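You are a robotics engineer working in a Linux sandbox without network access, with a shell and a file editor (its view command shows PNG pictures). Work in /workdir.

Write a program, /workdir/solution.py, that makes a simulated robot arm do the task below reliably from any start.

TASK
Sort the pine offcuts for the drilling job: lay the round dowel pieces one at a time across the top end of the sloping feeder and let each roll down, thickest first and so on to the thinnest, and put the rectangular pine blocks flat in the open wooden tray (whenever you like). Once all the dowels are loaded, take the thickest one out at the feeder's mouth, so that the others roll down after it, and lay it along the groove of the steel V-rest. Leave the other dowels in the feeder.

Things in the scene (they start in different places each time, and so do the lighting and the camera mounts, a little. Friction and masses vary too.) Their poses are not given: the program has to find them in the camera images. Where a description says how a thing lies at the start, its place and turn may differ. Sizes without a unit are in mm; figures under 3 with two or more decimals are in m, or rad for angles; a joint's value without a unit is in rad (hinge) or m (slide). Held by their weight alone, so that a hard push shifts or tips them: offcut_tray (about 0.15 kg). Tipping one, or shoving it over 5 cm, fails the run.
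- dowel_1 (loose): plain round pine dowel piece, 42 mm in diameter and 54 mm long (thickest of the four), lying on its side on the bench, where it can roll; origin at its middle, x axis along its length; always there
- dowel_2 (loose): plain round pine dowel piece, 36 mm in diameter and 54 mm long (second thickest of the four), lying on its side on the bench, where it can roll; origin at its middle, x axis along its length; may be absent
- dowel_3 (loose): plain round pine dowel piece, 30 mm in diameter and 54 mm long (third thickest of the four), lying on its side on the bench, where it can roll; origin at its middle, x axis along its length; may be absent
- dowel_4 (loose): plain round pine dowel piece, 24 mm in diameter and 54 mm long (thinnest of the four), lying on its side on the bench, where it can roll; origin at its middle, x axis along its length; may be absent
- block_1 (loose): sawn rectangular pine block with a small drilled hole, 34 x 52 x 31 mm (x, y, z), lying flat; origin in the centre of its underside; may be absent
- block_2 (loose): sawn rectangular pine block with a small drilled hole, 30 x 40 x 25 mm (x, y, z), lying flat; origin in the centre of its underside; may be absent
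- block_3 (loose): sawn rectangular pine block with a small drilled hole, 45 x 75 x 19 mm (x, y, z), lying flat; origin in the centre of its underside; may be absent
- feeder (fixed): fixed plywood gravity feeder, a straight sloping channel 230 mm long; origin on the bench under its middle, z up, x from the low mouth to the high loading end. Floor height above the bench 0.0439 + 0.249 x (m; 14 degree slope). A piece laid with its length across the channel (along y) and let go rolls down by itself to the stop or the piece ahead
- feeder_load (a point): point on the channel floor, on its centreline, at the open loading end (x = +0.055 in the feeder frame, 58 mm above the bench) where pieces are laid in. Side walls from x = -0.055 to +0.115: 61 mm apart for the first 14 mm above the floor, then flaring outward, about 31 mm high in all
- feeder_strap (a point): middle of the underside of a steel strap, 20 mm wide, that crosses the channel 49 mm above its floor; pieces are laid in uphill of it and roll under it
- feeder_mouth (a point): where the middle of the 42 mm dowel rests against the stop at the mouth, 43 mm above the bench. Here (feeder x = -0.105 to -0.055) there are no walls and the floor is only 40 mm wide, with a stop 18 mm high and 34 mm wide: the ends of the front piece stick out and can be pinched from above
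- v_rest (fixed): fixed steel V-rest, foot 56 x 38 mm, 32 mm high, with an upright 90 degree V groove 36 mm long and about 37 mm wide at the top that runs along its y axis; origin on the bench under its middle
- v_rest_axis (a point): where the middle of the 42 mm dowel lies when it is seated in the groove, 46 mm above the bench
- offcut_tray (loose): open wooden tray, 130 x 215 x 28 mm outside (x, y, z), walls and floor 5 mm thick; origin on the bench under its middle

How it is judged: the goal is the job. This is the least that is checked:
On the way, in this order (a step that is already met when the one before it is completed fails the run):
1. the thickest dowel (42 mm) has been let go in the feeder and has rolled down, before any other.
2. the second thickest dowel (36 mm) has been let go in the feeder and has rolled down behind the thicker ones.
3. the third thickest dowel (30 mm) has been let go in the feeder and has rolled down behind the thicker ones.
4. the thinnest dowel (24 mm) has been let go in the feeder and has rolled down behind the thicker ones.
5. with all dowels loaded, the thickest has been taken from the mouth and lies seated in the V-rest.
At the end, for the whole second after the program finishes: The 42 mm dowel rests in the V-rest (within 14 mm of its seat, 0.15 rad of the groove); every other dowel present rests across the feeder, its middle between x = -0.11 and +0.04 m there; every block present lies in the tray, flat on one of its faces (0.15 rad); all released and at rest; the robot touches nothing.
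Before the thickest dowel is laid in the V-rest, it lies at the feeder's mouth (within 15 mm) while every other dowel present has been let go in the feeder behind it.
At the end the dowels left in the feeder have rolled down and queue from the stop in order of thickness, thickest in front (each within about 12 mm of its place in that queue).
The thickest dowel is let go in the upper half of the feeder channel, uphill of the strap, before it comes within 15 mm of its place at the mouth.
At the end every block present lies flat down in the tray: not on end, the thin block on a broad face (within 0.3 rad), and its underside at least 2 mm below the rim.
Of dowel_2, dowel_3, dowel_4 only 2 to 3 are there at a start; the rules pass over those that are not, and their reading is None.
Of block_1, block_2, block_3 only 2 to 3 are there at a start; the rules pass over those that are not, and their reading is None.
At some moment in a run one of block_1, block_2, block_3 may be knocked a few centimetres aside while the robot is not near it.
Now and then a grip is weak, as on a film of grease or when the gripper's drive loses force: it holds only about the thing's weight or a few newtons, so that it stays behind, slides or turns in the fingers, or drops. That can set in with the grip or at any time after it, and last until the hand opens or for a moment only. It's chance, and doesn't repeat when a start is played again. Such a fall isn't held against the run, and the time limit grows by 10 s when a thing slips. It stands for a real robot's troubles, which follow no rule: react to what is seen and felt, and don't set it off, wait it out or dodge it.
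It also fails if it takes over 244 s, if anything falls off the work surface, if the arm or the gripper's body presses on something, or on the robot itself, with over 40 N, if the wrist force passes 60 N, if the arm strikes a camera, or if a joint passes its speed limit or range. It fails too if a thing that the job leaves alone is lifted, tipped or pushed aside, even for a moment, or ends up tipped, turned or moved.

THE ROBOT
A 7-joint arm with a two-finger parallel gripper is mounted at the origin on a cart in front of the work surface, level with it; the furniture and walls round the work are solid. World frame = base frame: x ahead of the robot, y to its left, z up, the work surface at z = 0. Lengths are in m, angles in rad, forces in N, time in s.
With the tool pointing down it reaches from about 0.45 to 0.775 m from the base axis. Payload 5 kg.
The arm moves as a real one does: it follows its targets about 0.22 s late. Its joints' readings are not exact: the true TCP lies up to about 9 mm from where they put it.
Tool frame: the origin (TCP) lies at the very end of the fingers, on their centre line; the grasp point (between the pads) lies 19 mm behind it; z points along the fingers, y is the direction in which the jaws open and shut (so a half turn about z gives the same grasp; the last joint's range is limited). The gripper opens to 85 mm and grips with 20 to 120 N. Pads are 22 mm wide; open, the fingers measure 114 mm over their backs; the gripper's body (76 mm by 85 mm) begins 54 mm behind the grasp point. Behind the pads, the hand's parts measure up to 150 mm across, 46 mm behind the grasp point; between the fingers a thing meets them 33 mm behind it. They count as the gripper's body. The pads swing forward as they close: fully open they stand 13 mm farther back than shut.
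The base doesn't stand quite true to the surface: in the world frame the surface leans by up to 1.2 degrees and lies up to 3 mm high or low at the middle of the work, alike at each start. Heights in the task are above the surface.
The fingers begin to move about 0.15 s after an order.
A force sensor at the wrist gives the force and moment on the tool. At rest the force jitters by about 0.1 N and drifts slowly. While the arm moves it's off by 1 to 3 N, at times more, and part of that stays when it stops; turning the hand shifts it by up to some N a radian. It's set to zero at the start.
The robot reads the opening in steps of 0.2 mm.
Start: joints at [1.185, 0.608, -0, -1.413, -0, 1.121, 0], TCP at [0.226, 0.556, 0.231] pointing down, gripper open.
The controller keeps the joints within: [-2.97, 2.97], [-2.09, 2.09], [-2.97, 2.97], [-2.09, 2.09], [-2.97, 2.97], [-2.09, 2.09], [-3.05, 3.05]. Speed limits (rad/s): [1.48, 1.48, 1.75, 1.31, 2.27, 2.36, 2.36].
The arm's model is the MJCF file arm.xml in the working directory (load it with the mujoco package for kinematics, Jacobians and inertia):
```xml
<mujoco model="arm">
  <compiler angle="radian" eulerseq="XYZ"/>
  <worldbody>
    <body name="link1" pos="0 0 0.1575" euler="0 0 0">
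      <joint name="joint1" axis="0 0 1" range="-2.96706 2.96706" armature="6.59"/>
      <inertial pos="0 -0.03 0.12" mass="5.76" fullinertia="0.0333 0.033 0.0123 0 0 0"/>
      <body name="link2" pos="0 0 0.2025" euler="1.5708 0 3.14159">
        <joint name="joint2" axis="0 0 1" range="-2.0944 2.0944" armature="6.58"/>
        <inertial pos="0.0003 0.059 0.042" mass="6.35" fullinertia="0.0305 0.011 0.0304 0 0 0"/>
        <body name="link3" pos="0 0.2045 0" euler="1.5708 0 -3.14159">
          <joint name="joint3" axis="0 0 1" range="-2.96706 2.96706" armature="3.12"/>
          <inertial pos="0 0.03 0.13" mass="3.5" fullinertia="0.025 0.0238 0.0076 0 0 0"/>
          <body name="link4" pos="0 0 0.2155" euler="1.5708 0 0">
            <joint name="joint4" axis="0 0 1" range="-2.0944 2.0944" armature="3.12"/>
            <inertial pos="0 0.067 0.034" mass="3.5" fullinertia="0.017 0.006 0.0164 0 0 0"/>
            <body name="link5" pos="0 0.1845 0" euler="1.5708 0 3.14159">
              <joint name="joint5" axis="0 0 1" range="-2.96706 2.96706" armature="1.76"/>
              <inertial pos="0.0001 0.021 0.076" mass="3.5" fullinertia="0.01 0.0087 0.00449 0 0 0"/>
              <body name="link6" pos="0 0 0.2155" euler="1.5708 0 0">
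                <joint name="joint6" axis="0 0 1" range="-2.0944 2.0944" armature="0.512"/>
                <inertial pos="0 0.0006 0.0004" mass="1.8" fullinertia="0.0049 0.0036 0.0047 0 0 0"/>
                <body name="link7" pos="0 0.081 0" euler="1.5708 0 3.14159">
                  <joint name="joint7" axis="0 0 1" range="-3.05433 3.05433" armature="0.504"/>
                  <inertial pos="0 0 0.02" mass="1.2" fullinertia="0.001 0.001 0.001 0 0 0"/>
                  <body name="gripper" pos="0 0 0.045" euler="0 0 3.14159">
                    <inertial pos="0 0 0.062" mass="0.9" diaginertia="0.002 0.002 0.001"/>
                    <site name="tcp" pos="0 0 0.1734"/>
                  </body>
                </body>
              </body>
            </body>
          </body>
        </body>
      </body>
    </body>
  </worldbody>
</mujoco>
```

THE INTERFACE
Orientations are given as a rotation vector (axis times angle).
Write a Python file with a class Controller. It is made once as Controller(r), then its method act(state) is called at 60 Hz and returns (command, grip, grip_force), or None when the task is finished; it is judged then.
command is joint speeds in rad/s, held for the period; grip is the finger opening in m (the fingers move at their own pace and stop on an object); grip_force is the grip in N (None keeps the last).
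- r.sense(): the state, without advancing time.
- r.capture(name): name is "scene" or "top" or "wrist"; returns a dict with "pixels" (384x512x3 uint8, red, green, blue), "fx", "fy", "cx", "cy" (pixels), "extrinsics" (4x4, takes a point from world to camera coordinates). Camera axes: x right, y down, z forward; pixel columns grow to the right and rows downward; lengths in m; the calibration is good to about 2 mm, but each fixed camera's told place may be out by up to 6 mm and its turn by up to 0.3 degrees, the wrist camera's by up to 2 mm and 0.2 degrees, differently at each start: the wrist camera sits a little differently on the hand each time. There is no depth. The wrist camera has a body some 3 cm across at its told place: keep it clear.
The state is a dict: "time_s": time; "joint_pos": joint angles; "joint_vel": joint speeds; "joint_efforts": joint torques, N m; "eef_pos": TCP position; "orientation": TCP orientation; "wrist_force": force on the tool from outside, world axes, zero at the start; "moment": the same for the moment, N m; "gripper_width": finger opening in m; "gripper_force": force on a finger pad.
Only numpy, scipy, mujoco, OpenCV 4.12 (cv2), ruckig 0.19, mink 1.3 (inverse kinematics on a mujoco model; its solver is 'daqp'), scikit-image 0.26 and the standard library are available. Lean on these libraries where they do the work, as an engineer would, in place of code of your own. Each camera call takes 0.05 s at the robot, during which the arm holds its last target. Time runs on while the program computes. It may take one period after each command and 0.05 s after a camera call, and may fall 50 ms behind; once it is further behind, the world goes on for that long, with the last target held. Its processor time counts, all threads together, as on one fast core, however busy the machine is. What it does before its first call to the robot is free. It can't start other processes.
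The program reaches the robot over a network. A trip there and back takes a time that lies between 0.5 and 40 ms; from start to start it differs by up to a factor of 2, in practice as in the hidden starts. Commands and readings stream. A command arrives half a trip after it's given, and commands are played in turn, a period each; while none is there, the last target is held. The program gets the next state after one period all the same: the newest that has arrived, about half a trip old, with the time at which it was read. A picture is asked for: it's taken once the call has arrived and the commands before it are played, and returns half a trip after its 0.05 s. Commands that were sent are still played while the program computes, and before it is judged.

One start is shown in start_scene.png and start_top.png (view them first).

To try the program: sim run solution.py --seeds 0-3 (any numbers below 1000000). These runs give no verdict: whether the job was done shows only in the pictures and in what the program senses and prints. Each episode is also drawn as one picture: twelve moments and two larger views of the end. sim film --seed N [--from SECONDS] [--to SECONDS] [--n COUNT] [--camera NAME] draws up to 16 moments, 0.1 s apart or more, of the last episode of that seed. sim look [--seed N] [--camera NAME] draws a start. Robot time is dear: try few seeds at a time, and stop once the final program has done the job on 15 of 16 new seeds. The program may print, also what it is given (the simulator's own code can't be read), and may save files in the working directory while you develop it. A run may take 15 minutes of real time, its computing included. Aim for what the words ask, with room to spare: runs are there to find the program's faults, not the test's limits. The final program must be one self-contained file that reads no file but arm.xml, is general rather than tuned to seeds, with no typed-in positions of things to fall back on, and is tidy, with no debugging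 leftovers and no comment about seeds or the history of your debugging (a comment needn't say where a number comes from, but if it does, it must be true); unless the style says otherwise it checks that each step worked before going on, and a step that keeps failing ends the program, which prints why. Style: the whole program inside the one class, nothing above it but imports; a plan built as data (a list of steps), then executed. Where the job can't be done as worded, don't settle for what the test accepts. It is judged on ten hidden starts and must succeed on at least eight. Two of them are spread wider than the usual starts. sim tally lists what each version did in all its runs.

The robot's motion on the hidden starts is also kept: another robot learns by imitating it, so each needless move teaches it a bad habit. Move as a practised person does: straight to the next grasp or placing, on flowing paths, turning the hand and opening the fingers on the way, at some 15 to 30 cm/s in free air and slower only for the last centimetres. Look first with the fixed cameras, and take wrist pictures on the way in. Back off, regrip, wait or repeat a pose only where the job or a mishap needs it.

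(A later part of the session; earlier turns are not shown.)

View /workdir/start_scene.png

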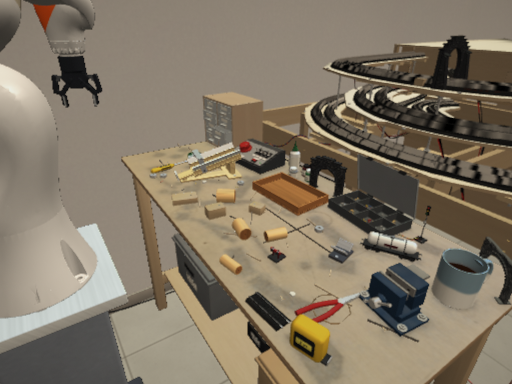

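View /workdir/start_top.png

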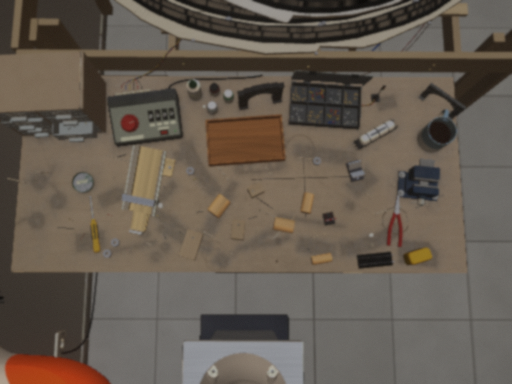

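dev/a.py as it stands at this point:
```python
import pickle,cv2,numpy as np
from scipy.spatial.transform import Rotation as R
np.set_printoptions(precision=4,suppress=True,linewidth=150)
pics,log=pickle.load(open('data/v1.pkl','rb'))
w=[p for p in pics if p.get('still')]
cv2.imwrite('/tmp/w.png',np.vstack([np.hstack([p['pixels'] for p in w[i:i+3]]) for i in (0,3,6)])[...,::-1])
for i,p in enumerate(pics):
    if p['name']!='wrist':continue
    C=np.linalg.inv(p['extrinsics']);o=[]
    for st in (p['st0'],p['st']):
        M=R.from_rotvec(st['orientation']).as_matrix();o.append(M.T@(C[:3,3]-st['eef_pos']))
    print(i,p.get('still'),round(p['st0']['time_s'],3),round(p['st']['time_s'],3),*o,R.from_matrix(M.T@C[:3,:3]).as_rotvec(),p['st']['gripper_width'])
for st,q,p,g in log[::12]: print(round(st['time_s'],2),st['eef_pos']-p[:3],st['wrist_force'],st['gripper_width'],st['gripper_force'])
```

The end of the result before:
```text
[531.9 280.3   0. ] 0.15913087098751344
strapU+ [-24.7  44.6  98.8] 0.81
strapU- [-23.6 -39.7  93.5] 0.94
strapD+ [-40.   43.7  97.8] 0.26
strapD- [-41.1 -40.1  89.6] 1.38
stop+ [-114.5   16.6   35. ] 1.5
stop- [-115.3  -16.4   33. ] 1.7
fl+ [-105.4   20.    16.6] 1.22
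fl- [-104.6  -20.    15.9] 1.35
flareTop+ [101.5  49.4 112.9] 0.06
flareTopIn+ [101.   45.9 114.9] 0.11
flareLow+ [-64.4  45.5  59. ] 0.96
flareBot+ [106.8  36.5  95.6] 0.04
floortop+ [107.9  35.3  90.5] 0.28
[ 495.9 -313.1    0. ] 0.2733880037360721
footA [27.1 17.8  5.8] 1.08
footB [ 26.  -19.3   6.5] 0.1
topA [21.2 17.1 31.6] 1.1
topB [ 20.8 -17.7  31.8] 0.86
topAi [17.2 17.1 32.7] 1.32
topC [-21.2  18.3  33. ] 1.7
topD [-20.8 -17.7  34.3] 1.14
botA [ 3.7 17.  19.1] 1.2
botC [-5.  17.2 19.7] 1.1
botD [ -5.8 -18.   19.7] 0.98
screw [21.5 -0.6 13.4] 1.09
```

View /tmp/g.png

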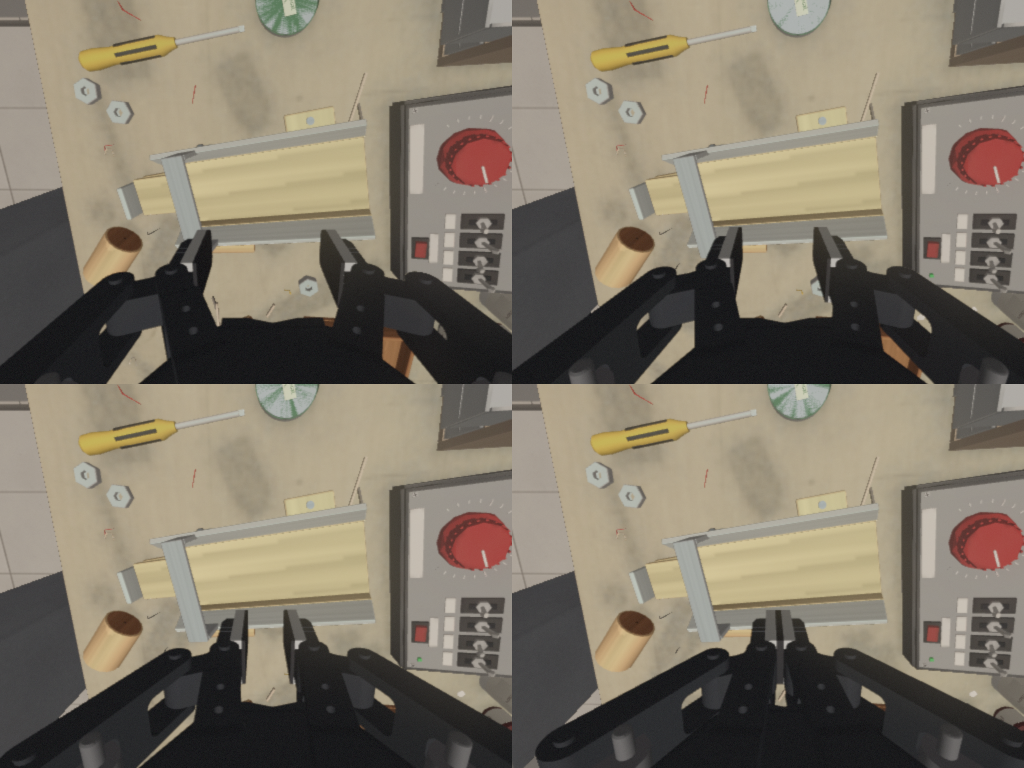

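```bash
cd /workdir; cat > dev/d.py <<'E'
import pickle,cv2,numpy as np,sys
def feat(c):
    L=np.log(cv2.GaussianBlur(c['pixels'].astype('f4'),(0,0),.7)+8)
    xs=np.arange(0.4,.7,.01);ys=np.arange(-.4,.4,.01)
    X,Y=np.meshgrid(xs,ys);P=np.stack([X,Y,X*0,X*0+1],-1).reshape(-1,4)@c['extrinsics'].T
    u=(P[:,0]/P[:,2]*c['fx']+c['cx']).astype(int);v=(P[:,1]/P[:,2]*c['fy']+c['cy']).astype(int)
    L=L-np.median(L[v,u],0)
    return np.stack([L.mean(2),L[...,0]-L[...,2],L[...,0]-L[...,1]],-1)
rows=[]
for i in [0,1,4,6,8,9,10,15]:
    d=pickle.load(open(f'data/s{i}.pkl','rb'))
    a=feat(d['top'])[110:280,90:400];b=feat(d['scene'])[130:300,150:380]
    rows.append(np.hstack([a[...,1]*2,a[...,2]*4,b[...,0]*1.2,b[...,1]*2]))
cv2.imwrite('/tmp/d.png',cv2.resize(np.clip(np.vstack(rows)*160+128,0,255).astype('u1'),None,fx=1.5,fy=1.5))
E
python dev/d.py
```

View /tmp/d.png

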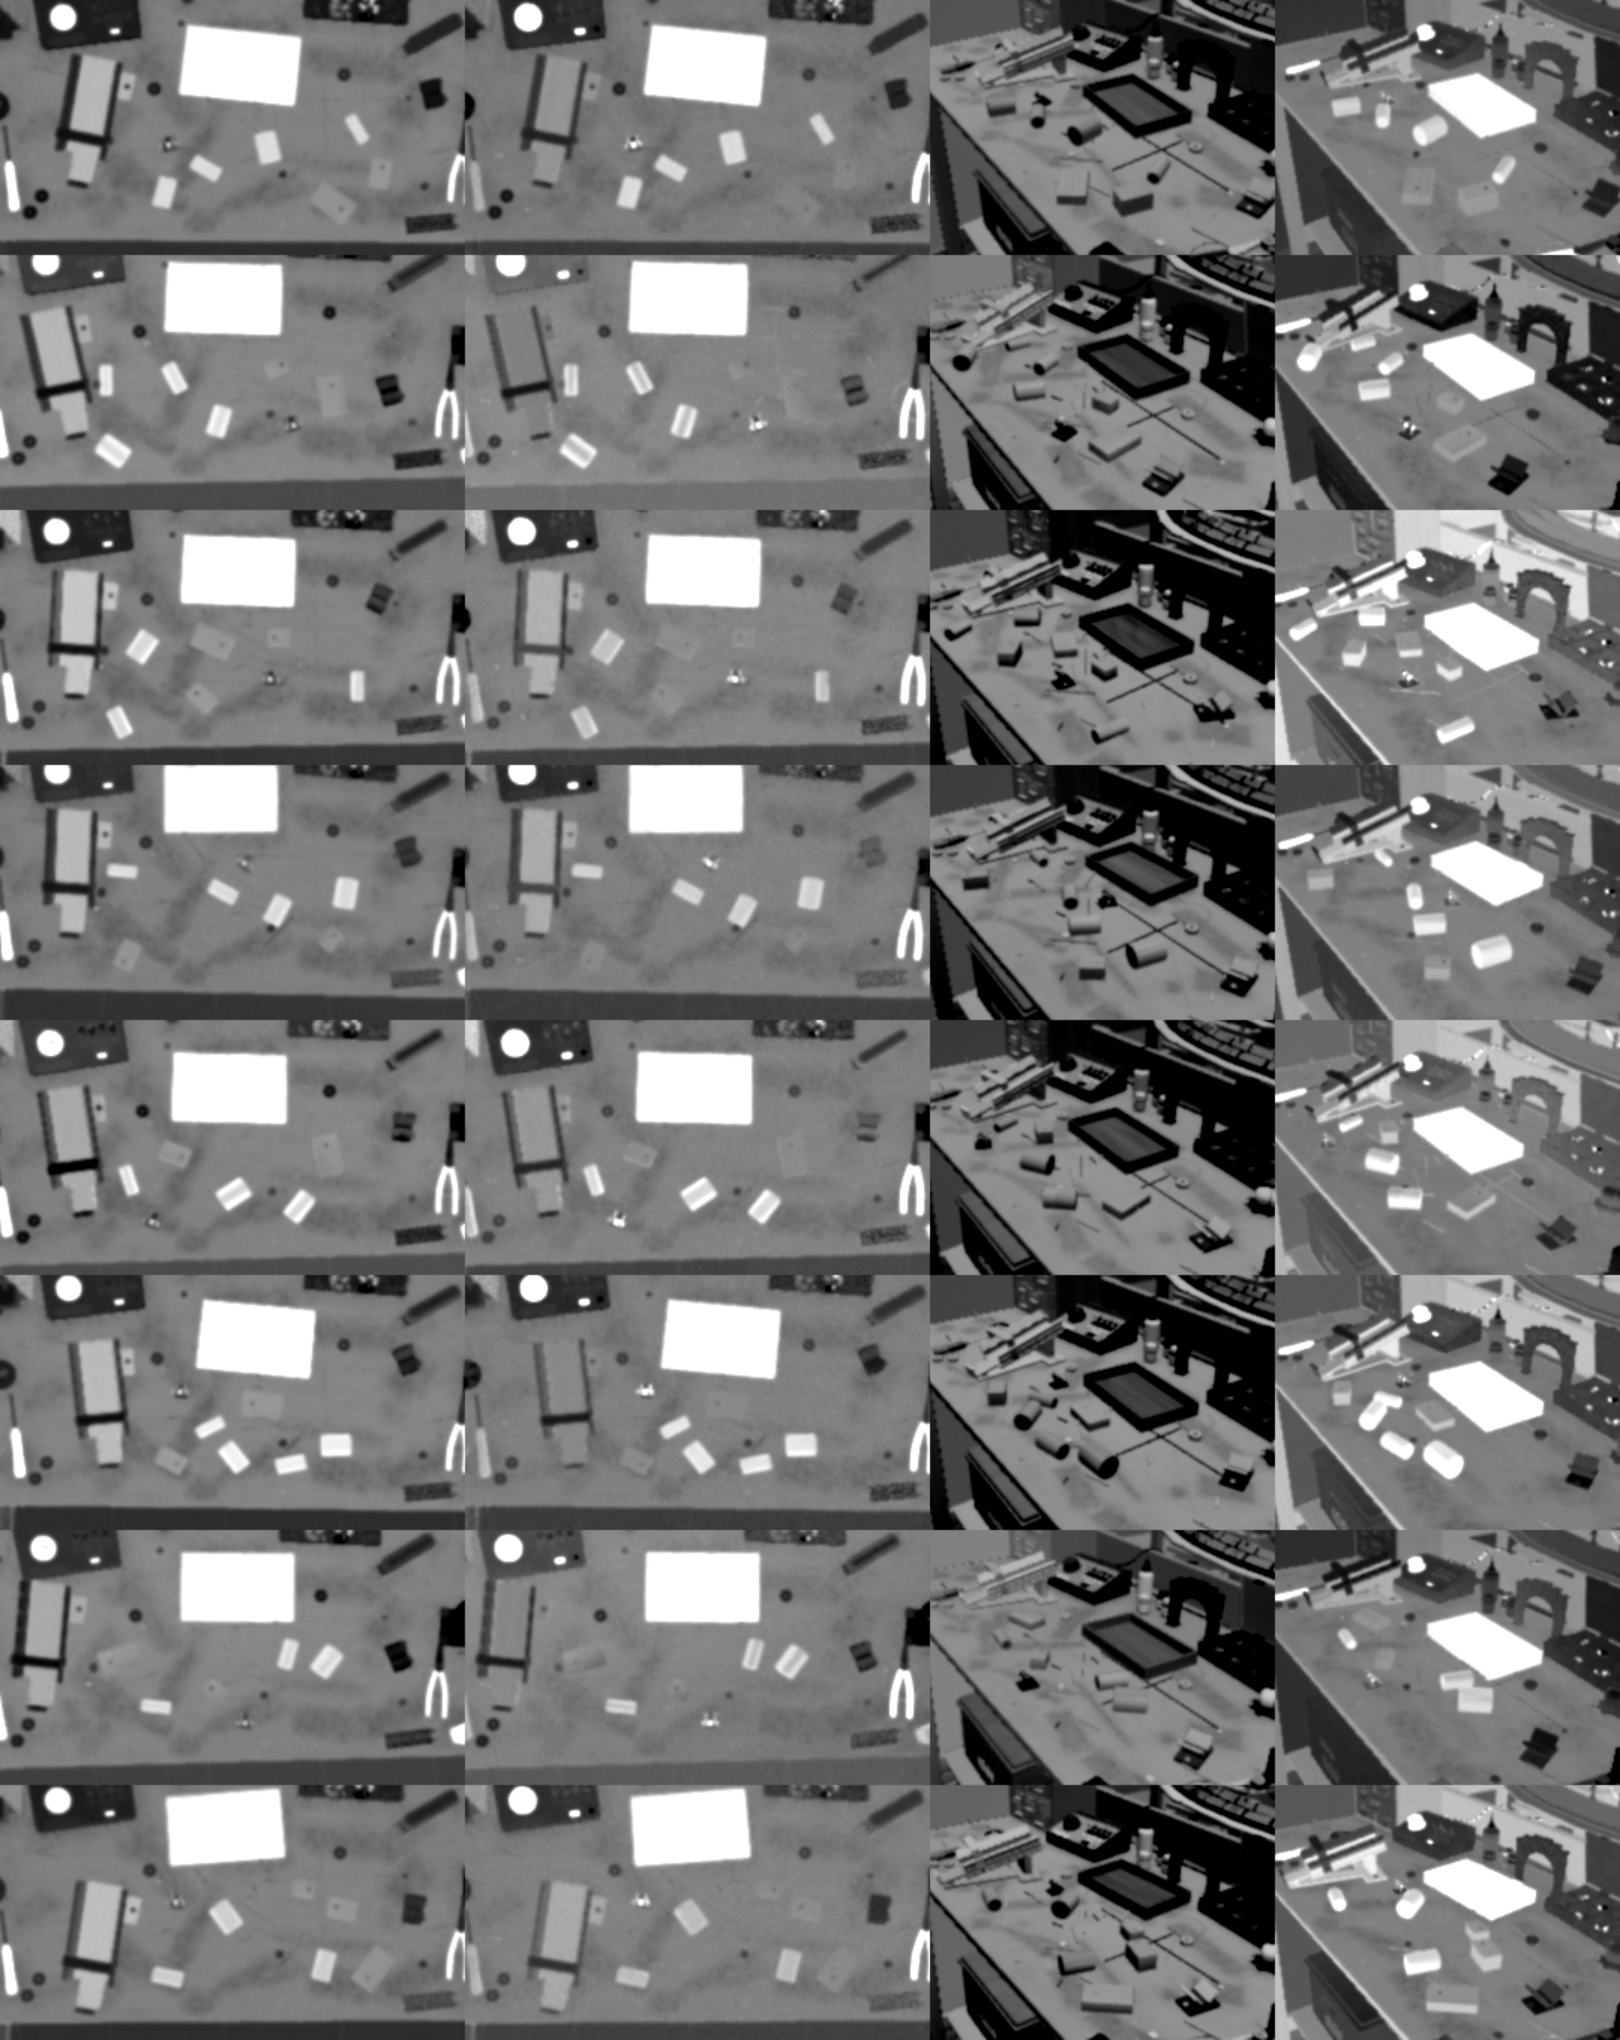

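```bash
cd /workdir; cat > dev/head.py <<'E'
import itertools
from types import SimpleNamespace

import cv2
import mink
import mujoco
import numpy as np
import ruckig
from scipy.spatial.transform import Rotation
from skimage.feature import peak_local_max


class Controller:
    """Loads the dowels into the feeder, stows the blocks and seats the thickest dowel.

    The fixed cameras find the things and a plan is drawn up as a list of steps. Each step is a
    generator that is resumed once per control period: it aims the hand, refines poses by fitting
    edge models to wrist pictures taken on the way in, and raises RuntimeError on a mishap.

    A hand pose is [x, y, z, yaw, roll, pitch] of the TCP; all angles zero is pointing down with the
    camera on the +x side. A thing has a 4x4 pose T; pieces have their origin at their middle.
    """

    DT = 1 / 60
    DOWEL_DIAMETERS = (0.042, 0.036, 0.030, 0.024)
    DOWEL_LENGTH = 0.054
    BLOCK_SIZES = ((0.034, 0.052, 0.031), (0.030, 0.040, 0.025), (0.045, 0.075, 0.019))
    TRAY_SIZE, TRAY_WALL = (0.130, 0.215, 0.028), 0.005
    SEAT_HEIGHT = 0.046
    SLOPE = np.arctan(0.249)
    STOP_AT, LOAD_AT = -0.1088, 0.068       # along the channel floor, from its middle
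    MAP_CORNER, MAP_CELL, MAP_SHAPE = (0.2, -0.7), 0.002, (350, 700)
    CLUTTER_HEIGHT = 0.04

E
cat > dev/geom.py <<'E'
    # ---------------------------------------------------------------- geometry

    @staticmethod
    def frame(position=(0, 0, 0), rotvec=(0, 0, 0)):
        T = np.eye(4)
        T[:3, :3] = cv2.Rodrigues(np.array(rotvec, float))[0]
        T[:3, 3] = position
        return T

    @staticmethod
    def apply(T, points):
        return points @ T[:3, :3].T + T[:3, 3]

    @staticmethod
    def heading(T):
        return np.arctan2(T[1, 0], T[0, 0])

    def turned(self, T, yaw):
        """T turned about the vertical through its own origin."""
        out = self.frame(rotvec=(0, 0, yaw)) @ T
        out[:3, 3] = T[:3, 3]
        return out

    def box(self, x, y, z, parent=np.eye(4)):
        """A solid (pose, half sizes) from its extents in mm."""
        extent = np.array([x, y, z]) / 1000
        return parent @ self.frame(extent.mean(1)), np.ptp(extent, axis=1) / 2

    @staticmethod
    def corners(half):
        return np.array(list(itertools.product((-1, 1), repeat=3))) * half

    def box_lines(self, T, half):
        c = self.apply(T, self.corners(half))
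        return [(c[i], c[i + bit]) for bit in (1, 2, 4) for i in range(8) if not i & bit]

    def thing(self, kind, solids, lines, step, **more):
        """A model: boxes that take up room and hide things, and points along its visible edges."""
        points, tangents = [], []
        for a, b in lines:
            length = np.linalg.norm(b - a)
            n = max(round(length / step), 1)
            points += [a + (b - a) * (k + 0.5) / n for k in range(n)]
            tangents += [(b - a) / length] * n
        return SimpleNamespace(kind=kind, solids=solids, points=np.array(points),
                               tangents=np.array(tangents), T=np.eye(4), **more)

    def dowel_model(self, diameter):
        size = np.array([self.DOWEL_LENGTH, diameter, diameter])
        return self.thing("dowel", [(np.eye(4), size / 2)], [], 0, size=size,
                          name=f"{diameter * 1000:.0f} mm dowel")

    def block_model(self, size):
        solid = np.eye(4), np.array(size) / 2
        return self.thing("block", [solid], self.box_lines(*solid), 0.005, size=np.array(size),
                          name=f"{size[1] * 1000:.0f} mm block")

    def tray_model(self):
        x, y, z = np.array(self.TRAY_SIZE) * (500, 500, 1000)
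        w = self.TRAY_WALL * 1000
        solids = [self.box((-x, x), (-y, y), (0, w))]
        for s in (-1, 1):
            solids += [self.box((s * x, s * (x - w)), (-y, y), (0, z)),
                       self.box((-x, x), (s * y, s * (y - w)), (0, z))]
        lines = (self.box_lines(*self.box((-x, x), (-y, y), (0, z)))
                 + self.box_lines(*self.box((w - x, x - w), (w - y, y - w), (w, z))))
        return self.thing("tray", solids, lines, 0.014, name="tray")

    def rest_model(self):
        solids = [self.box((-28, 28), (-19, 19), (0, 6)), self.box((-9, 9), (-18, 18), (6, 19.5))]
        lines = self.box_lines(*solids[0])
        for s in (-1, 1):
            lean = self.frame((0, 0, 0.0163), (0, -s * np.pi / 4, 0))
            solids.append(self.box((s * 4.5, s * 25.5), (-18, 18), (-4, 0), lean))
            lines += self.box_lines(*solids[-1])
        return self.thing("rest", solids, lines, 0.005, name="V-rest")

    def feeder_model(self):
        """Built in the channel frame: x up the slope, z off the floor."""
        channel = self.frame((0, 0, 0.0439), (0, -self.SLOPE, 0))
        low, high, stop = -56.7, 116, self.STOP_AT * 1000
        solids = [self.box((stop, low), (-20, 20), (-9, 0), channel),
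                  self.box((low, high), (-36, 36), (-9, 0), channel),
                  self.box((stop - 4, stop), (-17, 17), (0, 18), channel),
                  self.box((-29, -9), (-42, 42), (49, 52), channel),
                  self.box((-90, 92), (-30, 30), (0, 6)), self.box((48, 92), (-70, 70), (0, 6))]
        lines = self.box_lines(*solids[2]) + self.box_lines(*solids[3])
        marks = [((high, -30.5, 0), (high, 30.5, 0))]
        for s in (-1, 1):
            flare = channel @ self.frame((0, s * 0.0305, 0.014), (-s * 0.61, 0, 0))
            solids += [self.box((low, high), (s * 30.5, s * 36), (0, 14), channel),
                       self.box((-29, -9), (s * 39, s * 42), (-9, 49), channel),
                       self.box((low, high), (0, s * 4), (0, 21), flare)]
            lines += self.box_lines(*solids[-1])
            marks += [((low, s * 30.5, 0), (high, s * 30.5, 0)), ((stop, s * 20, 0), (low, s * 20, 0))]
        lines += [self.apply(channel, np.array(mark) / 1000) for mark in marks]
        return self.thing("feeder", solids, lines, 0.008, channel=channel, name="feeder")

    @staticmethod
    def setback(width):
        """How far the fingertips stand behind the TCP at this opening."""
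        return 0.0572 - np.sqrt(0.0575 ** 2 - (width / 2 - 0.0055) ** 2)

    def hand_solids(self, width):
        """Fingers, knuckles, linkage, body and camera, in the tool frame."""
        pad, tip = width * 500, -1000 * self.setback(width)
        span = max(pad + 33, 66)
        solids = []
        for s in (-1, 1):
            solids += [self.box((-11, 11), (s * pad, s * (pad + 14)), (tip - 42, tip)),
                       self.box((-17, 17), (s * pad, s * (pad + 33)), (-75, tip - 42))]
        return solids + [self.box((-20, 20), (-span, span), (-125, -72)),
                         self.box((-38, 38), (-43, 43), (-170, -73)),
                         (self.frame(self.mount[:3, 3]), np.full(3, 0.016))]

    def arm_solids(self):
        """Generous boxes round the links, for what they hide from the fixed cameras."""
        self.data.qpos[:] = self.state["joint_pos"]
        mujoco.mj_kinematics(self.model, self.data)
        joints = [self.data.body(f"link{k}").xpos.copy() for k in (2, 4, 6, 7)]
        solids = []
        for a, b in zip(joints, joints[1:]):
            turn = Rotation.align_vectors(b - a, (0, 0, 1))[0].as_rotvec()
            solids.append((self.frame((a + b) / 2, turn),
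                           np.array([0.075, 0.075, np.linalg.norm(b - a) / 2 + 0.06])))
        return solids

    def solids_of(self, things):
        return [(t.T @ T, half) for t in things for T, half in t.solids]

    @staticmethod
    def local(solids, points):
        """Points in the frame of every solid, and the solids' half sizes."""
        poses = np.array([T for T, _ in solids])
        return ((points - poses[:, None, :3, 3]) @ poses[:, :3, :3],
                np.array([half for _, half in solids])[:, None])

    def hidden(self, points, eye, solids):
        """Which points a solid screens from the eye."""
        if not solids:
            return np.zeros(len(points), bool)
        p, half = self.local(solids, np.vstack([points, eye]))
        p, ray, half = p[:, :-1], p[:, -1:] - p[:, :-1] + 1e-12, half - 0.0002
        a, b = (-half - p) / ray, (half - p) / ray
        enter, leave = np.minimum(a, b).max(2), np.maximum(a, b).min(2)
        return (np.maximum(enter, 0) < np.minimum(leave, 1)).any(0)

    def distance(self, points, solids):
        """Signed distance from each point to the nearest solid."""
        p, half = self.local(solids, points)
        d = np.abs(p) - half
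        return (np.linalg.norm(np.maximum(d, 0), axis=2) + np.minimum(d.max(2), 0)).min(0)

    @staticmethod
    def rest_height(piece, T):
        """Height of a piece's middle above its lowest point."""
        if piece.kind == "dowel":
            return (abs(T[2, 0]) * piece.size[0] + np.hypot(T[2, 1], T[2, 2]) * piece.size[1]) / 2
        return np.abs(T[2, :3]) @ piece.size / 2

E
cat > dev/vis.py <<'E'
    # ---------------------------------------------------------------- fitting models to pictures

    def look(self, name):
        """Take a picture and work out its colour edges."""
        shot = self.robot.capture(name)
        pixels = shot["pixels"]
        view = SimpleNamespace(name=name, pixels=pixels, E=np.array(shot["extrinsics"]),
                               f=np.array([shot["fx"], shot["fy"]]),
                               c=np.array([shot["cx"], shot["cy"]]))
        view.clear = np.ones(pixels.shape[:2], np.float32)
        if name == "wrist":
            view.hand = np.linalg.inv(self.mount @ view.E)
            view.screens = []
            view.bench = np.median(pixels[:220:8, ::8].reshape(-1, 3), axis=0)
            black = cv2.inRange(pixels[200:], (0, 0, 0), (42, 42, 42))
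            black = cv2.morphologyEx(black, cv2.MORPH_OPEN, np.ones((3, 3)))
            view.clear[200:] = cv2.dilate(black, np.ones((7, 7))) == 0
        else:
            view.E = view.E @ self.frame(-self.camera_shift[name])
            view.hand = self.hand_frame()
            view.screens = self.arm_solids()
            turn, reach = np.meshgrid(np.linspace(-0.7, 0.7, 40), np.linspace(0.46, 0.7, 12))
            ground = np.stack([reach * np.cos(turn), reach * np.sin(turn), 0 * turn], -1)
            view.bench = np.median(self.sample(pixels, self.project(view, ground)), axis=(0, 1))
        view.screens += [(view.hand @ T, half + 0.0015)
                         for T, half in self.hand_solids(self.state["gripper_width"])[:-1]]
        view.eye = np.linalg.inv(view.E)[:3, 3]
        mix = np.array([[1 / 3, 1 / 3, 1 / 3], [2.5, 0, -2.5], [2.5, -2.5, 0]]) / view.bench
        colour = cv2.GaussianBlur(cv2.transform(pixels.astype(np.float32), mix), (5, 5), 0.7)
        gx, gy = (cv2.Sobel(colour, -1, *d, scale=1 / 8) for d in ((1, 0), (0, 1)))
        xx, xy, yy = (cv2.transform(g, np.ones((1, 3))) for g in (gx * gx, gx * gy, gy * gy))
        view.tensor = cv2.merge([xx - yy, 2 * xy, xx + yy])
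        weight = view.clear / (xx + yy + 0.018 ** 2)
        view.grain = cv2.merge([(xx - yy) * weight, 2 * xy * weight])
        return view

    def project(self, view, points):
        p = self.apply(view.E, points)
        return p[..., :2] / p[..., 2:] * view.f + view.c

    def unproject(self, view, pixel, height):
        ray = view.E[:3, :3].T @ np.append((np.array(pixel) - view.c) / view.f, 1)
        return view.eye + ray * (height - view.eye[2]) / ray[2]

    @staticmethod
    def sample(image, uv):
        return cv2.remap(image, uv.astype(np.float32), None, cv2.INTER_LINEAR)

    def outline(self, thing, T, view, screens):
        """Visible edge points of a thing at pose T, with their normals in the picture."""
        eye = T[:3, :3].T @ (view.eye - T[:3, 3])
        if thing.kind == "dowel":
            end, radius = thing.size[0] / 2, thing.size[1] / 2
            facing = np.arctan2(eye[2], eye[1])
            limb = np.arccos(min(radius / np.hypot(eye[1], eye[2]), 1))
            ring, along = np.linspace(-np.pi, np.pi, 24, endpoint=False), np.linspace(-0.9, 0.9, 12)
            x = np.concatenate([np.full(24, -1), np.full(24, 1), along, along]) * end
            angle = np.concatenate([ring, ring, np.full(12, -limb), np.full(12, limb)])
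            keep = (np.abs(angle) <= limb) | (np.sign(x) * eye[0] > end)
            cos, sin = np.cos(angle + facing), np.sin(angle + facing)
            points = np.stack([x, radius * cos, radius * sin], 1)
            tangents = np.stack([0 * x, -sin, cos], 1)
            tangents[48:] = 1, 0, 0
        else:
            points, tangents = thing.points, thing.tangents
            keep = ~self.hidden(points, eye, thing.solids)
        points, tangents = self.apply(T, points[keep]), tangents[keep] @ T[:3, :3].T
        uv = self.project(view, points)
        run = self.project(view, points + 0.001 * tangents) - uv
        length = np.linalg.norm(run, axis=1)
        scale = 0.001 * view.f[0] / np.linalg.norm(T[:3, 3] - view.eye)
        keep = (length > 0.3 * scale) & (uv > 3).all(1) & (uv < (508, 380)).all(1)
        keep &= ~self.hidden(points, view.eye, screens)
        keep &= self.sample(view.clear, uv[None])[0] > 0.99
        return points[keep], (run[:, ::-1] * (1, -1))[keep] / length[keep, None]

    def screens(self, thing, T, view):
        """The solids that lie near the line of sight to a thing."""
        others = [t for t in self.things if t is not thing and t is not self.held]
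        solids = view.screens + self.solids_of(others)
        if self.held is not None and thing is not self.held:
            solids.append((view.hand @ self.in_hand, self.held.size / 2 + 0.002))
        sight = view.eye + np.linspace(0.1, 1, 30)[:, None] * (T[:3, 3] - view.eye)
        p, half = self.local(solids, sight)
        near = (np.abs(p) - half).max(2).min(1) < (0.13 if thing.kind in ("feeder", "tray") else 0.06)
        return list(itertools.compress(solids, near))

    def match(self, thing, T, views, screens, shifts=np.zeros((1, 3))):
        """How well the pictures' edges agree with the thing (up to 1), for each shift of it."""
        total, count = np.zeros(len(shifts)), 0
        for view, solids in zip(views, screens):
            points, n = self.outline(thing, T, view, solids)
            if len(points):
                p = (self.apply(view.E, points).astype(np.float32)[None]
                     + (shifts @ view.E[:3, :3].T).astype(np.float32)[:, None])
                grain = self.sample(view.grain, p[..., :2] / p[..., 2:] * view.f + view.c)
                doubled = np.stack([n[:, 0] ** 2 - n[:, 1] ** 2, 2 * n[:, 0] * n[:, 1]], 1)
                total += grain.reshape(len(shifts), -1) @ doubled.ravel()
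                count += len(points)
        return total / (count + 5)

    def fit(self, thing, T, views, screens, sigma):
        """Pull the model's edges onto the pictures'. sigma: how far the pose may be out, as three
        shifts and three turns in the thing's own frame."""
        sigma = np.maximum(sigma, 1e-6)
        moved = np.zeros(6)
        for reach in (3, 2, 1.5, 1.5):
            H, g = np.diag(sigma ** -2.0), -moved / sigma ** 2
            for view, solids in zip(views, screens):
                points, n = self.outline(thing, T, view, solids)
                if len(points) < 4:
                    continue
                uv = self.project(view, points)
                steps = np.arange(-reach - 0.5, reach + 0.6, 0.5)
                J = self.sample(view.tensor, uv[:, None] + steps[:, None] * n[:, None])
                across = (J[..., 0] * (n[:, :1] ** 2 - n[:, 1:] ** 2) + J[..., 1] * 2 * n[:, :1] * n[:, 1:])
                power = np.sqrt(np.maximum(across, 0))
                inner = power[:, 1:-1]
                peaks = inner * (inner >= power[:, :-2]) * (inner >= power[:, 2:])
                k = (np.sqrt(peaks) * np.exp(-0.5 * (steps[1:-1] / reach) ** 2)).argmax(1)
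                rows = np.arange(len(k))
                before, peak, after = (power[rows, k + d] for d in range(3))
                error = steps[k + 1] + np.clip(
                    0.25 * (after - before) / (2 * peak - before - after + 1e-9), -0.25, 0.25)
                strength = peaks[rows, k] ** 2
                weight = strength / (strength + 0.02 ** 2) / (1 + (3 * error / reach) ** 2) / 0.8 ** 2
                depth = self.apply(view.E, points)[:, 2:]
                pull = np.hstack([n * view.f, -(n * (uv - view.c)).sum(1, keepdims=True)]) / depth
                pull = pull @ view.E[:3, :3] @ T[:3, :3]
                rows = np.hstack([pull, np.cross((points - T[:3, 3]) @ T[:3, :3], pull)])
                H += rows.T @ (rows * weight[:, None])
                g += rows.T @ (weight * error)
            step = np.linalg.solve(H, g)
            T, moved = T @ self.frame(step[:3], step[3:]), moved + step
        return T

    @staticmethod
    def grid(reach, step, axes=((1, 0, 0), (0, 1, 0))):
        line = np.arange(-round(reach / step), round(reach / step) + 1) * step
        return np.stack(np.meshgrid(line, line), -1).reshape(-1, 2) @ np.array(axes, float)

    def search(self, thing, poses, shifts, views, sigma, tries=1):
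        """Try every pose at every shift and fit the best few. Returns (score, pose)."""
        screens = [self.screens(thing, poses[0], view) for view in views]
        found = []
        for T in poses:
            scores = self.match(thing, T, views, screens, shifts)
            found.append((scores.max(), self.frame(shifts[scores.argmax()]) @ T))
            yield from self.share_time()
        fitted = []
        for _, T in sorted(found, key=lambda f: -f[0])[:tries]:
            T = self.fit(thing, T, views, screens, sigma)
            fitted.append((self.match(thing, T, views, screens)[0], T))
            yield from self.share_time()
        return max(fitted, key=lambda f: f[0])

    def share_time(self):
        """Let a command out if this period's computing time is used up while the arm moves."""
        if time.process_time() - self.resumed > 0.009 and self.moving():
            yield

    def turns(self, T, reach, step):
        n = round(reach / step)
        return [self.turned(T, k * step) for k in sorted(range(-n, n + 1), key=abs)]

    def level_sigma(self, T, shift, height, yaw, lean=0.0):
        """Pose uncertainty, in its own frame, of a thing that stands on the bench."""
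        upright = np.abs(T[2, :3]) > 0.8
        return np.concatenate([np.where(upright, height, shift), np.where(upright, yaw, lean)])

    # ---------------------------------------------------------------- finding the things

    def tints(self, view):
        """Lightness, warmth (red over blue) and redness (red over green) against the bench's."""
        ratio = np.log(cv2.GaussianBlur(view.pixels.astype(np.float32), (0, 0), 0.7) + 8)
        mix = np.array([[1 / 3, 1 / 3, 1 / 3], [1, 0, -1], [1, -1, 0]])
        return cv2.transform(ratio - np.log(view.bench + 8).astype(np.float32), mix)

    def map_points(self, height):
        cells = np.moveaxis(np.indices(self.MAP_SHAPE), 0, -1) * self.MAP_CELL + self.MAP_CORNER
        return np.dstack([cells, np.full(self.MAP_SHAPE, height)])

    def overhead(self, view, image, height):
        """The image as a map of the plane at this height."""
        return self.sample(image, self.project(view, self.map_points(height)))

    def covered(self, view, solids):
        """Mask of the pixels that these solids cover."""
        mask = np.zeros(view.pixels.shape[:2], np.uint8)
        for T, half in solids:
            corners = self.apply(T, self.corners(half))
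            if self.apply(view.E, corners)[:, 2].min() > 0.01:
                hull = cv2.convexHull(self.project(view, corners).round().astype(np.int32))
                cv2.fillConvexPoly(mask, hull, 1)
        return mask

    def blobs(self, mask, height):
        """(pose, length, breadth) of each patch of a map within the arm's reach; x is lengthwise."""
        mask = cv2.morphologyEx(mask.astype(np.uint8), cv2.MORPH_OPEN, np.ones((5, 5)))
        for contour in cv2.findContours(mask, cv2.RETR_LIST, cv2.CHAIN_APPROX_SIMPLE)[0]:
            centre, sides, angle = cv2.minAreaRect(contour[..., ::-1].copy())
            xy = np.array(centre) * self.MAP_CELL + self.MAP_CORNER
            if self.within_reach(xy):
                yaw = np.radians(angle + 90 * (sides[1] > sides[0]))
                yield (self.frame((*xy, height), (0, 0, yaw)),
                       max(sides) * self.MAP_CELL, min(sides) * self.MAP_CELL)

    @staticmethod
    def within_reach(point):
        return 0.36 < np.hypot(point[0], point[1]) < 0.83

    def find_fixture(self, thing, guesses, top, reach, turn):
        found = []
        for T in guesses:
            found.append((yield from self.search(
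                thing, self.turns(T, *turn), self.grid(reach, 0.003), [top],
                self.level_sigma(T, 0.01, 0, 0.1), tries=2)))
        score, thing.T = max(found, key=lambda f: f[0], default=(0, None))
        self.note(thing.name, sorted(round(f[0], 2) for f in found), thing.T)
        if score < 0.35:
            raise RuntimeError(f"the {thing.name} is not to be seen")
        self.things.append(thing)
        return thing

    def feeder_guesses(self, warmth):
        """Best places for a warm floor between two grey rails with a grey strap across it."""
        warmth = cv2.resize(np.clip(warmth, -0.15, 0.15), None, fx=0.5, fy=0.5,
                            interpolation=cv2.INTER_AREA)
        x, y = (np.indices((65, 65)) - 32) * 2 * self.MAP_CELL
        found = []
        for yaw in np.arange(-np.pi, np.pi, np.pi / 30):
            along, aside = x * np.cos(yaw) + y * np.sin(yaw), np.abs(y * np.cos(yaw) - x * np.sin(yaw))
            grey = ((np.abs(aside - 0.04) < 0.007) & (np.abs(along - 0.025) < 0.08)
                    | (aside < 0.04) & (np.abs(along + 0.032) < 0.009))
            wood = (aside < np.where(along > -0.05, 0.027, 0.016)) & (np.abs(along) < 0.1) & ~grey
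            kernel = (wood / wood.sum() - grey / grey.sum()).astype(np.float32)
            _, score, _, cell = cv2.minMaxLoc(cv2.filter2D(warmth, -1, kernel))
            xy = (np.array(cell[::-1]) * 2 + 0.5) * self.MAP_CELL + self.MAP_CORNER
            found.append((score, self.frame((*xy, 0), (0, 0, yaw))))
        return [T for _, T in sorted(found, key=lambda f: -f[0])[:2]]

    def spots(self, view, kind, limit):
        """Pixels amid patches that have the colour of this kind of piece and no known owner."""
        light, warmth, redness = cv2.split(self.tints(view))
        free = 1 - cv2.dilate(self.covered(view, view.screens + self.solids_of(self.things)),
                              np.ones((3, 3)))
        size = view.f[0] * 0.005 / np.linalg.norm(self.unproject(view, view.c, 0) - view.eye)
        if kind == "dowel":
            likeness = np.clip(np.minimum(warmth / 0.15, redness / 0.05), 0, 1) * (warmth < 0.9)
        else:
            around = cv2.medianBlur(np.clip(warmth * 400 + 128, 0, 255).astype(np.uint8),
                                    2 * round(10 * size) + 1)
            likeness = np.clip((warmth - (around - 128.0) / 400) / 0.06, 0, 1) * (warmth < 0.4)
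        likeness = cv2.GaussianBlur((likeness * free * (light > -1)).astype(np.float32), (0, 0), 1.6 * size)
        peaks = peak_local_max(likeness, min_distance=round(3 * size), threshold_abs=0.25)
        peaks = [p[::-1] for p in peaks if self.on_bench(self.unproject(view, p[::-1], 0.015))]
        return peaks[:limit]

    def on_bench(self, point):
        cell = np.round((point[:2] - self.MAP_CORNER) / self.MAP_CELL).astype(int)
        return (self.within_reach(point) and (cell >= 0).all() and (cell < self.MAP_SHAPE).all()
                and self.bench[tuple(cell)])

    def identify(self, models, point, views, reach):
        """Score and pose of each model when lying flat near a point."""
        found = []
        for piece in models:
            T = self.frame((point[0], point[1], self.bench_height + piece.size[2] / 2))
            found.append((yield from self.search(
                piece, self.turns(T, 1.5, 0.185), self.grid(reach, 0.003), views,
                self.level_sigma(T, 0.01, 0.001, 0.2), tries=2)))
        return found

    def find_dowels(self, top, scene):
        """Name the dowel-shaped patches by thickness: each size once, the thickest among them."""
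        models = [self.dowel_model(d) for d in self.DOWEL_DIAMETERS]
        tints = self.tints(top) * (1 - self.covered(top, self.solids_of(self.things)))[..., None]
        _, warmth, redness = cv2.split(self.overhead(top, tints, 0.018))
        rows, offsets = [], []
        for T, length, breadth in self.blobs((warmth > 0.08) & (redness > 0.03), 0):
            if 0.04 < length < 0.075 and 0.014 < breadth < 0.058 and self.on_bench(T[:3, 3]):
                row = []
                for piece in models:
                    T[2, 3] = piece.size[2] / 2
                    row.append((yield from self.search(
                        piece, self.turns(T, 0.12, 0.12) + [self.turned(T, np.pi / 2)],
                        self.grid(0.003, 0.003), [top], self.level_sigma(T, 0.01, 0, 0.2))))
                best = np.argmax([score for score, _ in row])
                T = row[best][1]
                score, aside = yield from self.search(
                    models[best], [T], self.grid(0.03, 0.003), [scene], self.level_sigma(T, 0.01, 0, 0))
                self.note("blob", length, breadth, [round(s, 2) for s, _ in row], score, (T - aside)[:2, 3])
                if row[best][0] > 0.5 and score > 0.4:
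                    rows.append(row)
                    offsets.append((T - aside)[:3, 3])
        if len(rows) < 3:
            raise RuntimeError(f"only {len(rows)} dowels are to be seen")
        self.camera_shift["scene"] = np.median(offsets, axis=0)
        scene.E = scene.E @ self.frame(-self.camera_shift["scene"])
        scene.eye = scene.eye + self.camera_shift["scene"]
        merit = np.array([[score for score, _ in row] for row in rows])
        for row, scores in zip(rows, merit):
            for k, (_, T) in enumerate(row):
                scores[k] += (yield from self.search(
                    models[k], [T], self.grid(0.006, 0.003), [scene], self.level_sigma(T, 0.01, 0, 0)))[0]
        self.note(merit)
        merit[:, 0] += 1
        dowels = []
        for k, row in zip(*linear_sum_assignment(merit.T, maximize=True)):
            models[k].T = rows[row][k][1]
            dowels.append(models[k])
        self.things += dowels
        return dowels

    def find_blocks(self, models, views):
        """Those of these block models that lie on the bench, the clearest first."""
        points = []
        for view in views:
            for pixel in self.spots(view, "block", 7):
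                point = self.unproject(view, pixel, self.bench_height + 0.018)
                if all(np.linalg.norm(point - other) > 0.015 for other in points):
                    points.append(point)
        found = []
        for point in points:
            fits = yield from self.identify(models, point, views, 0.018)
            self.note("spot", point, [round(s, 2) for s, _ in fits])
            found += [(score, T, piece) for (score, T), piece in zip(fits, models)]
        blocks = []
        for score, T, piece in sorted(found, key=lambda f: -f[0]):
            if score > 0.4 and all(piece is not b and np.linalg.norm(b.T[:2, 3] - T[:2, 3]) > 0.04 for b in blocks):
                piece.T = T
                blocks.append(piece)
                self.note(piece.name, score, T[:3, 3])
        self.things += blocks
        return blocks

    def survey(self):
        """Find everything with the fixed cameras."""
        top, scene = self.look("top"), self.look("scene")
        tints = self.tints(top)
        light, warmth, redness = cv2.split(self.overhead(top, tints, 0.02))
        plain = (light > -0.45) & (warmth > -0.13) & (warmth < 0.4)
        patches, labels = cv2.connectedComponents(
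            cv2.morphologyEx(plain.astype(np.uint8), cv2.MORPH_OPEN, np.ones((7, 7))))
        bench = labels == 1 + np.bincount(labels.ravel())[1:].argmax()
        self.bench = cv2.fillConvexPoly(np.zeros(self.MAP_SHAPE, np.uint8),
                                        cv2.convexHull(cv2.findNonZero(bench.astype(np.uint8))), 1)
        self.tray = yield from self.find_fixture(
            self.tray_model(), [self.turned(T, np.pi / 2) for T, length, breadth
                                in self.blobs(warmth > 0.3, 0) if 0.18 < length < 0.3 and breadth > 0.1],
            top, 0.006, (0.03, 0.03))
        self.feeder = yield from self.find_fixture(
            self.feeder_model(), self.feeder_guesses(self.overhead(top, tints, 0.07)[..., 1]),
            top, 0.012, (0.08, 0.04))
        self.rest = yield from self.find_fixture(
            self.rest_model(), [T for T, length, breadth in self.blobs(warmth < -0.12, 0)
                                if 0.042 < length < 0.075 and 0.028 < breadth < 0.056],
            top, 0.006, (1.5, 0.15))
        self.dowels = yield from self.find_dowels(top, scene)
        self.blocks = yield from self.find_blocks(
            [self.block_model(size) for size in self.BLOCK_SIZES], [scene, top])
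        known = cv2.dilate(self.covered(top, self.solids_of(self.things)), np.ones((5, 5)))
        clutter = (~plain & (self.overhead(top, known, 0.02) == 0)).astype(np.uint8)
        clutter = cv2.morphologyEx(clutter, cv2.MORPH_OPEN, np.ones((5, 5)))
        self.room = cv2.distanceTransform(1 - clutter, cv2.DIST_L2, 5) * self.MAP_CELL
        self.views = top, scene

E
cat > dev/stub.py <<'E'
    def __init__(self, r):
        self.robot=r; self.model=mujoco.MjModel.from_xml_path('arm.xml'); self.data=mujoco.MjData(self.model)
        self.state=r.sense(); self.things=[]; self.held=None; self.bench_height=0;self.resumed=0
        self.camera_shift={'top':np.zeros(3),'scene':np.zeros(3)}
        self.mount=np.linalg.inv(r.capture('wrist')['extrinsics']@self.hand_frame())
    def hand_frame(self): return self.frame(self.state['eef_pos'],self.state['orientation'])
    def moving(self): return False
    def note(self,*a):
        if self.verbose: print(*[x[:3,3] if getattr(x,'shape',0)==(4,4) and x[3,3]==1 else round(x,3) if isinstance(x,float) else [float(y) for y in x] if isinstance(x,list) else x for x in a])
E
sed -i 's/^import itertools/import itertools\nimport time/; s/^from scipy.spatial/from scipy.optimize import linear_sum_assignment\nfrom scipy.spatial/' dev/head.py
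cat > dev/off.py <<'E'
import pickle,sys,time,cv2,numpy as np
cv2.setNumThreads(1)
np.set_printoptions(precision=3,suppress=True,linewidth=150)
exec(''.join(open(f'/workdir/dev/{n}.py').read() for n in ['head','geom','vis','stub']))
class Fake:
    def __init__(s,d): s.d=d
    def sense(s): return s.d['state']
    def capture(s,n): return s.d[n]
def run(g):
    try:
        while 1: next(g)
    except StopIteration as e: return e.value
def draw(c,v,things,f=3):
    im=cv2.resize(v.pixels[...,::-1],None,fx=f,fy=f,interpolation=cv2.INTER_CUBIC)
    for t in things:
        p,n=c.outline(t,t.T,v,c.screens(t,t.T,v))
        for u in c.project(v,p): cv2.circle(im,tuple(((u+.5)*f-.5).round().astype(int)),1,(0,255,0),-1)
    return im
if __name__=='__main__':
    ims=[]
    for i in eval(sys.argv[1]):
        c=Controller(Fake(pickle.load(open(f'data/s{i}.pkl','rb'))));c.verbose=len(sys.argv)>2
        t=time.process_time()
        try: run(c.survey())
        except RuntimeError as e: print(i,e);continue
        print('==',i,round(time.process_time()-t,2),[t.name for t in c.dowels+c.blocks])
        ims.append(np.hstack([draw(c,c.views[0],c.things,2)[200:560,180:800],draw(c,c.views[1],c.things,2)[250:610,300:780]]))
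    cv2.imwrite('/tmp/o.png',np.vstack(ims[:5]))
E
OMP_NUM_THREADS=1 OPENBLAS_NUM_THREADS=1 python dev/off.py "range(16)" v
```

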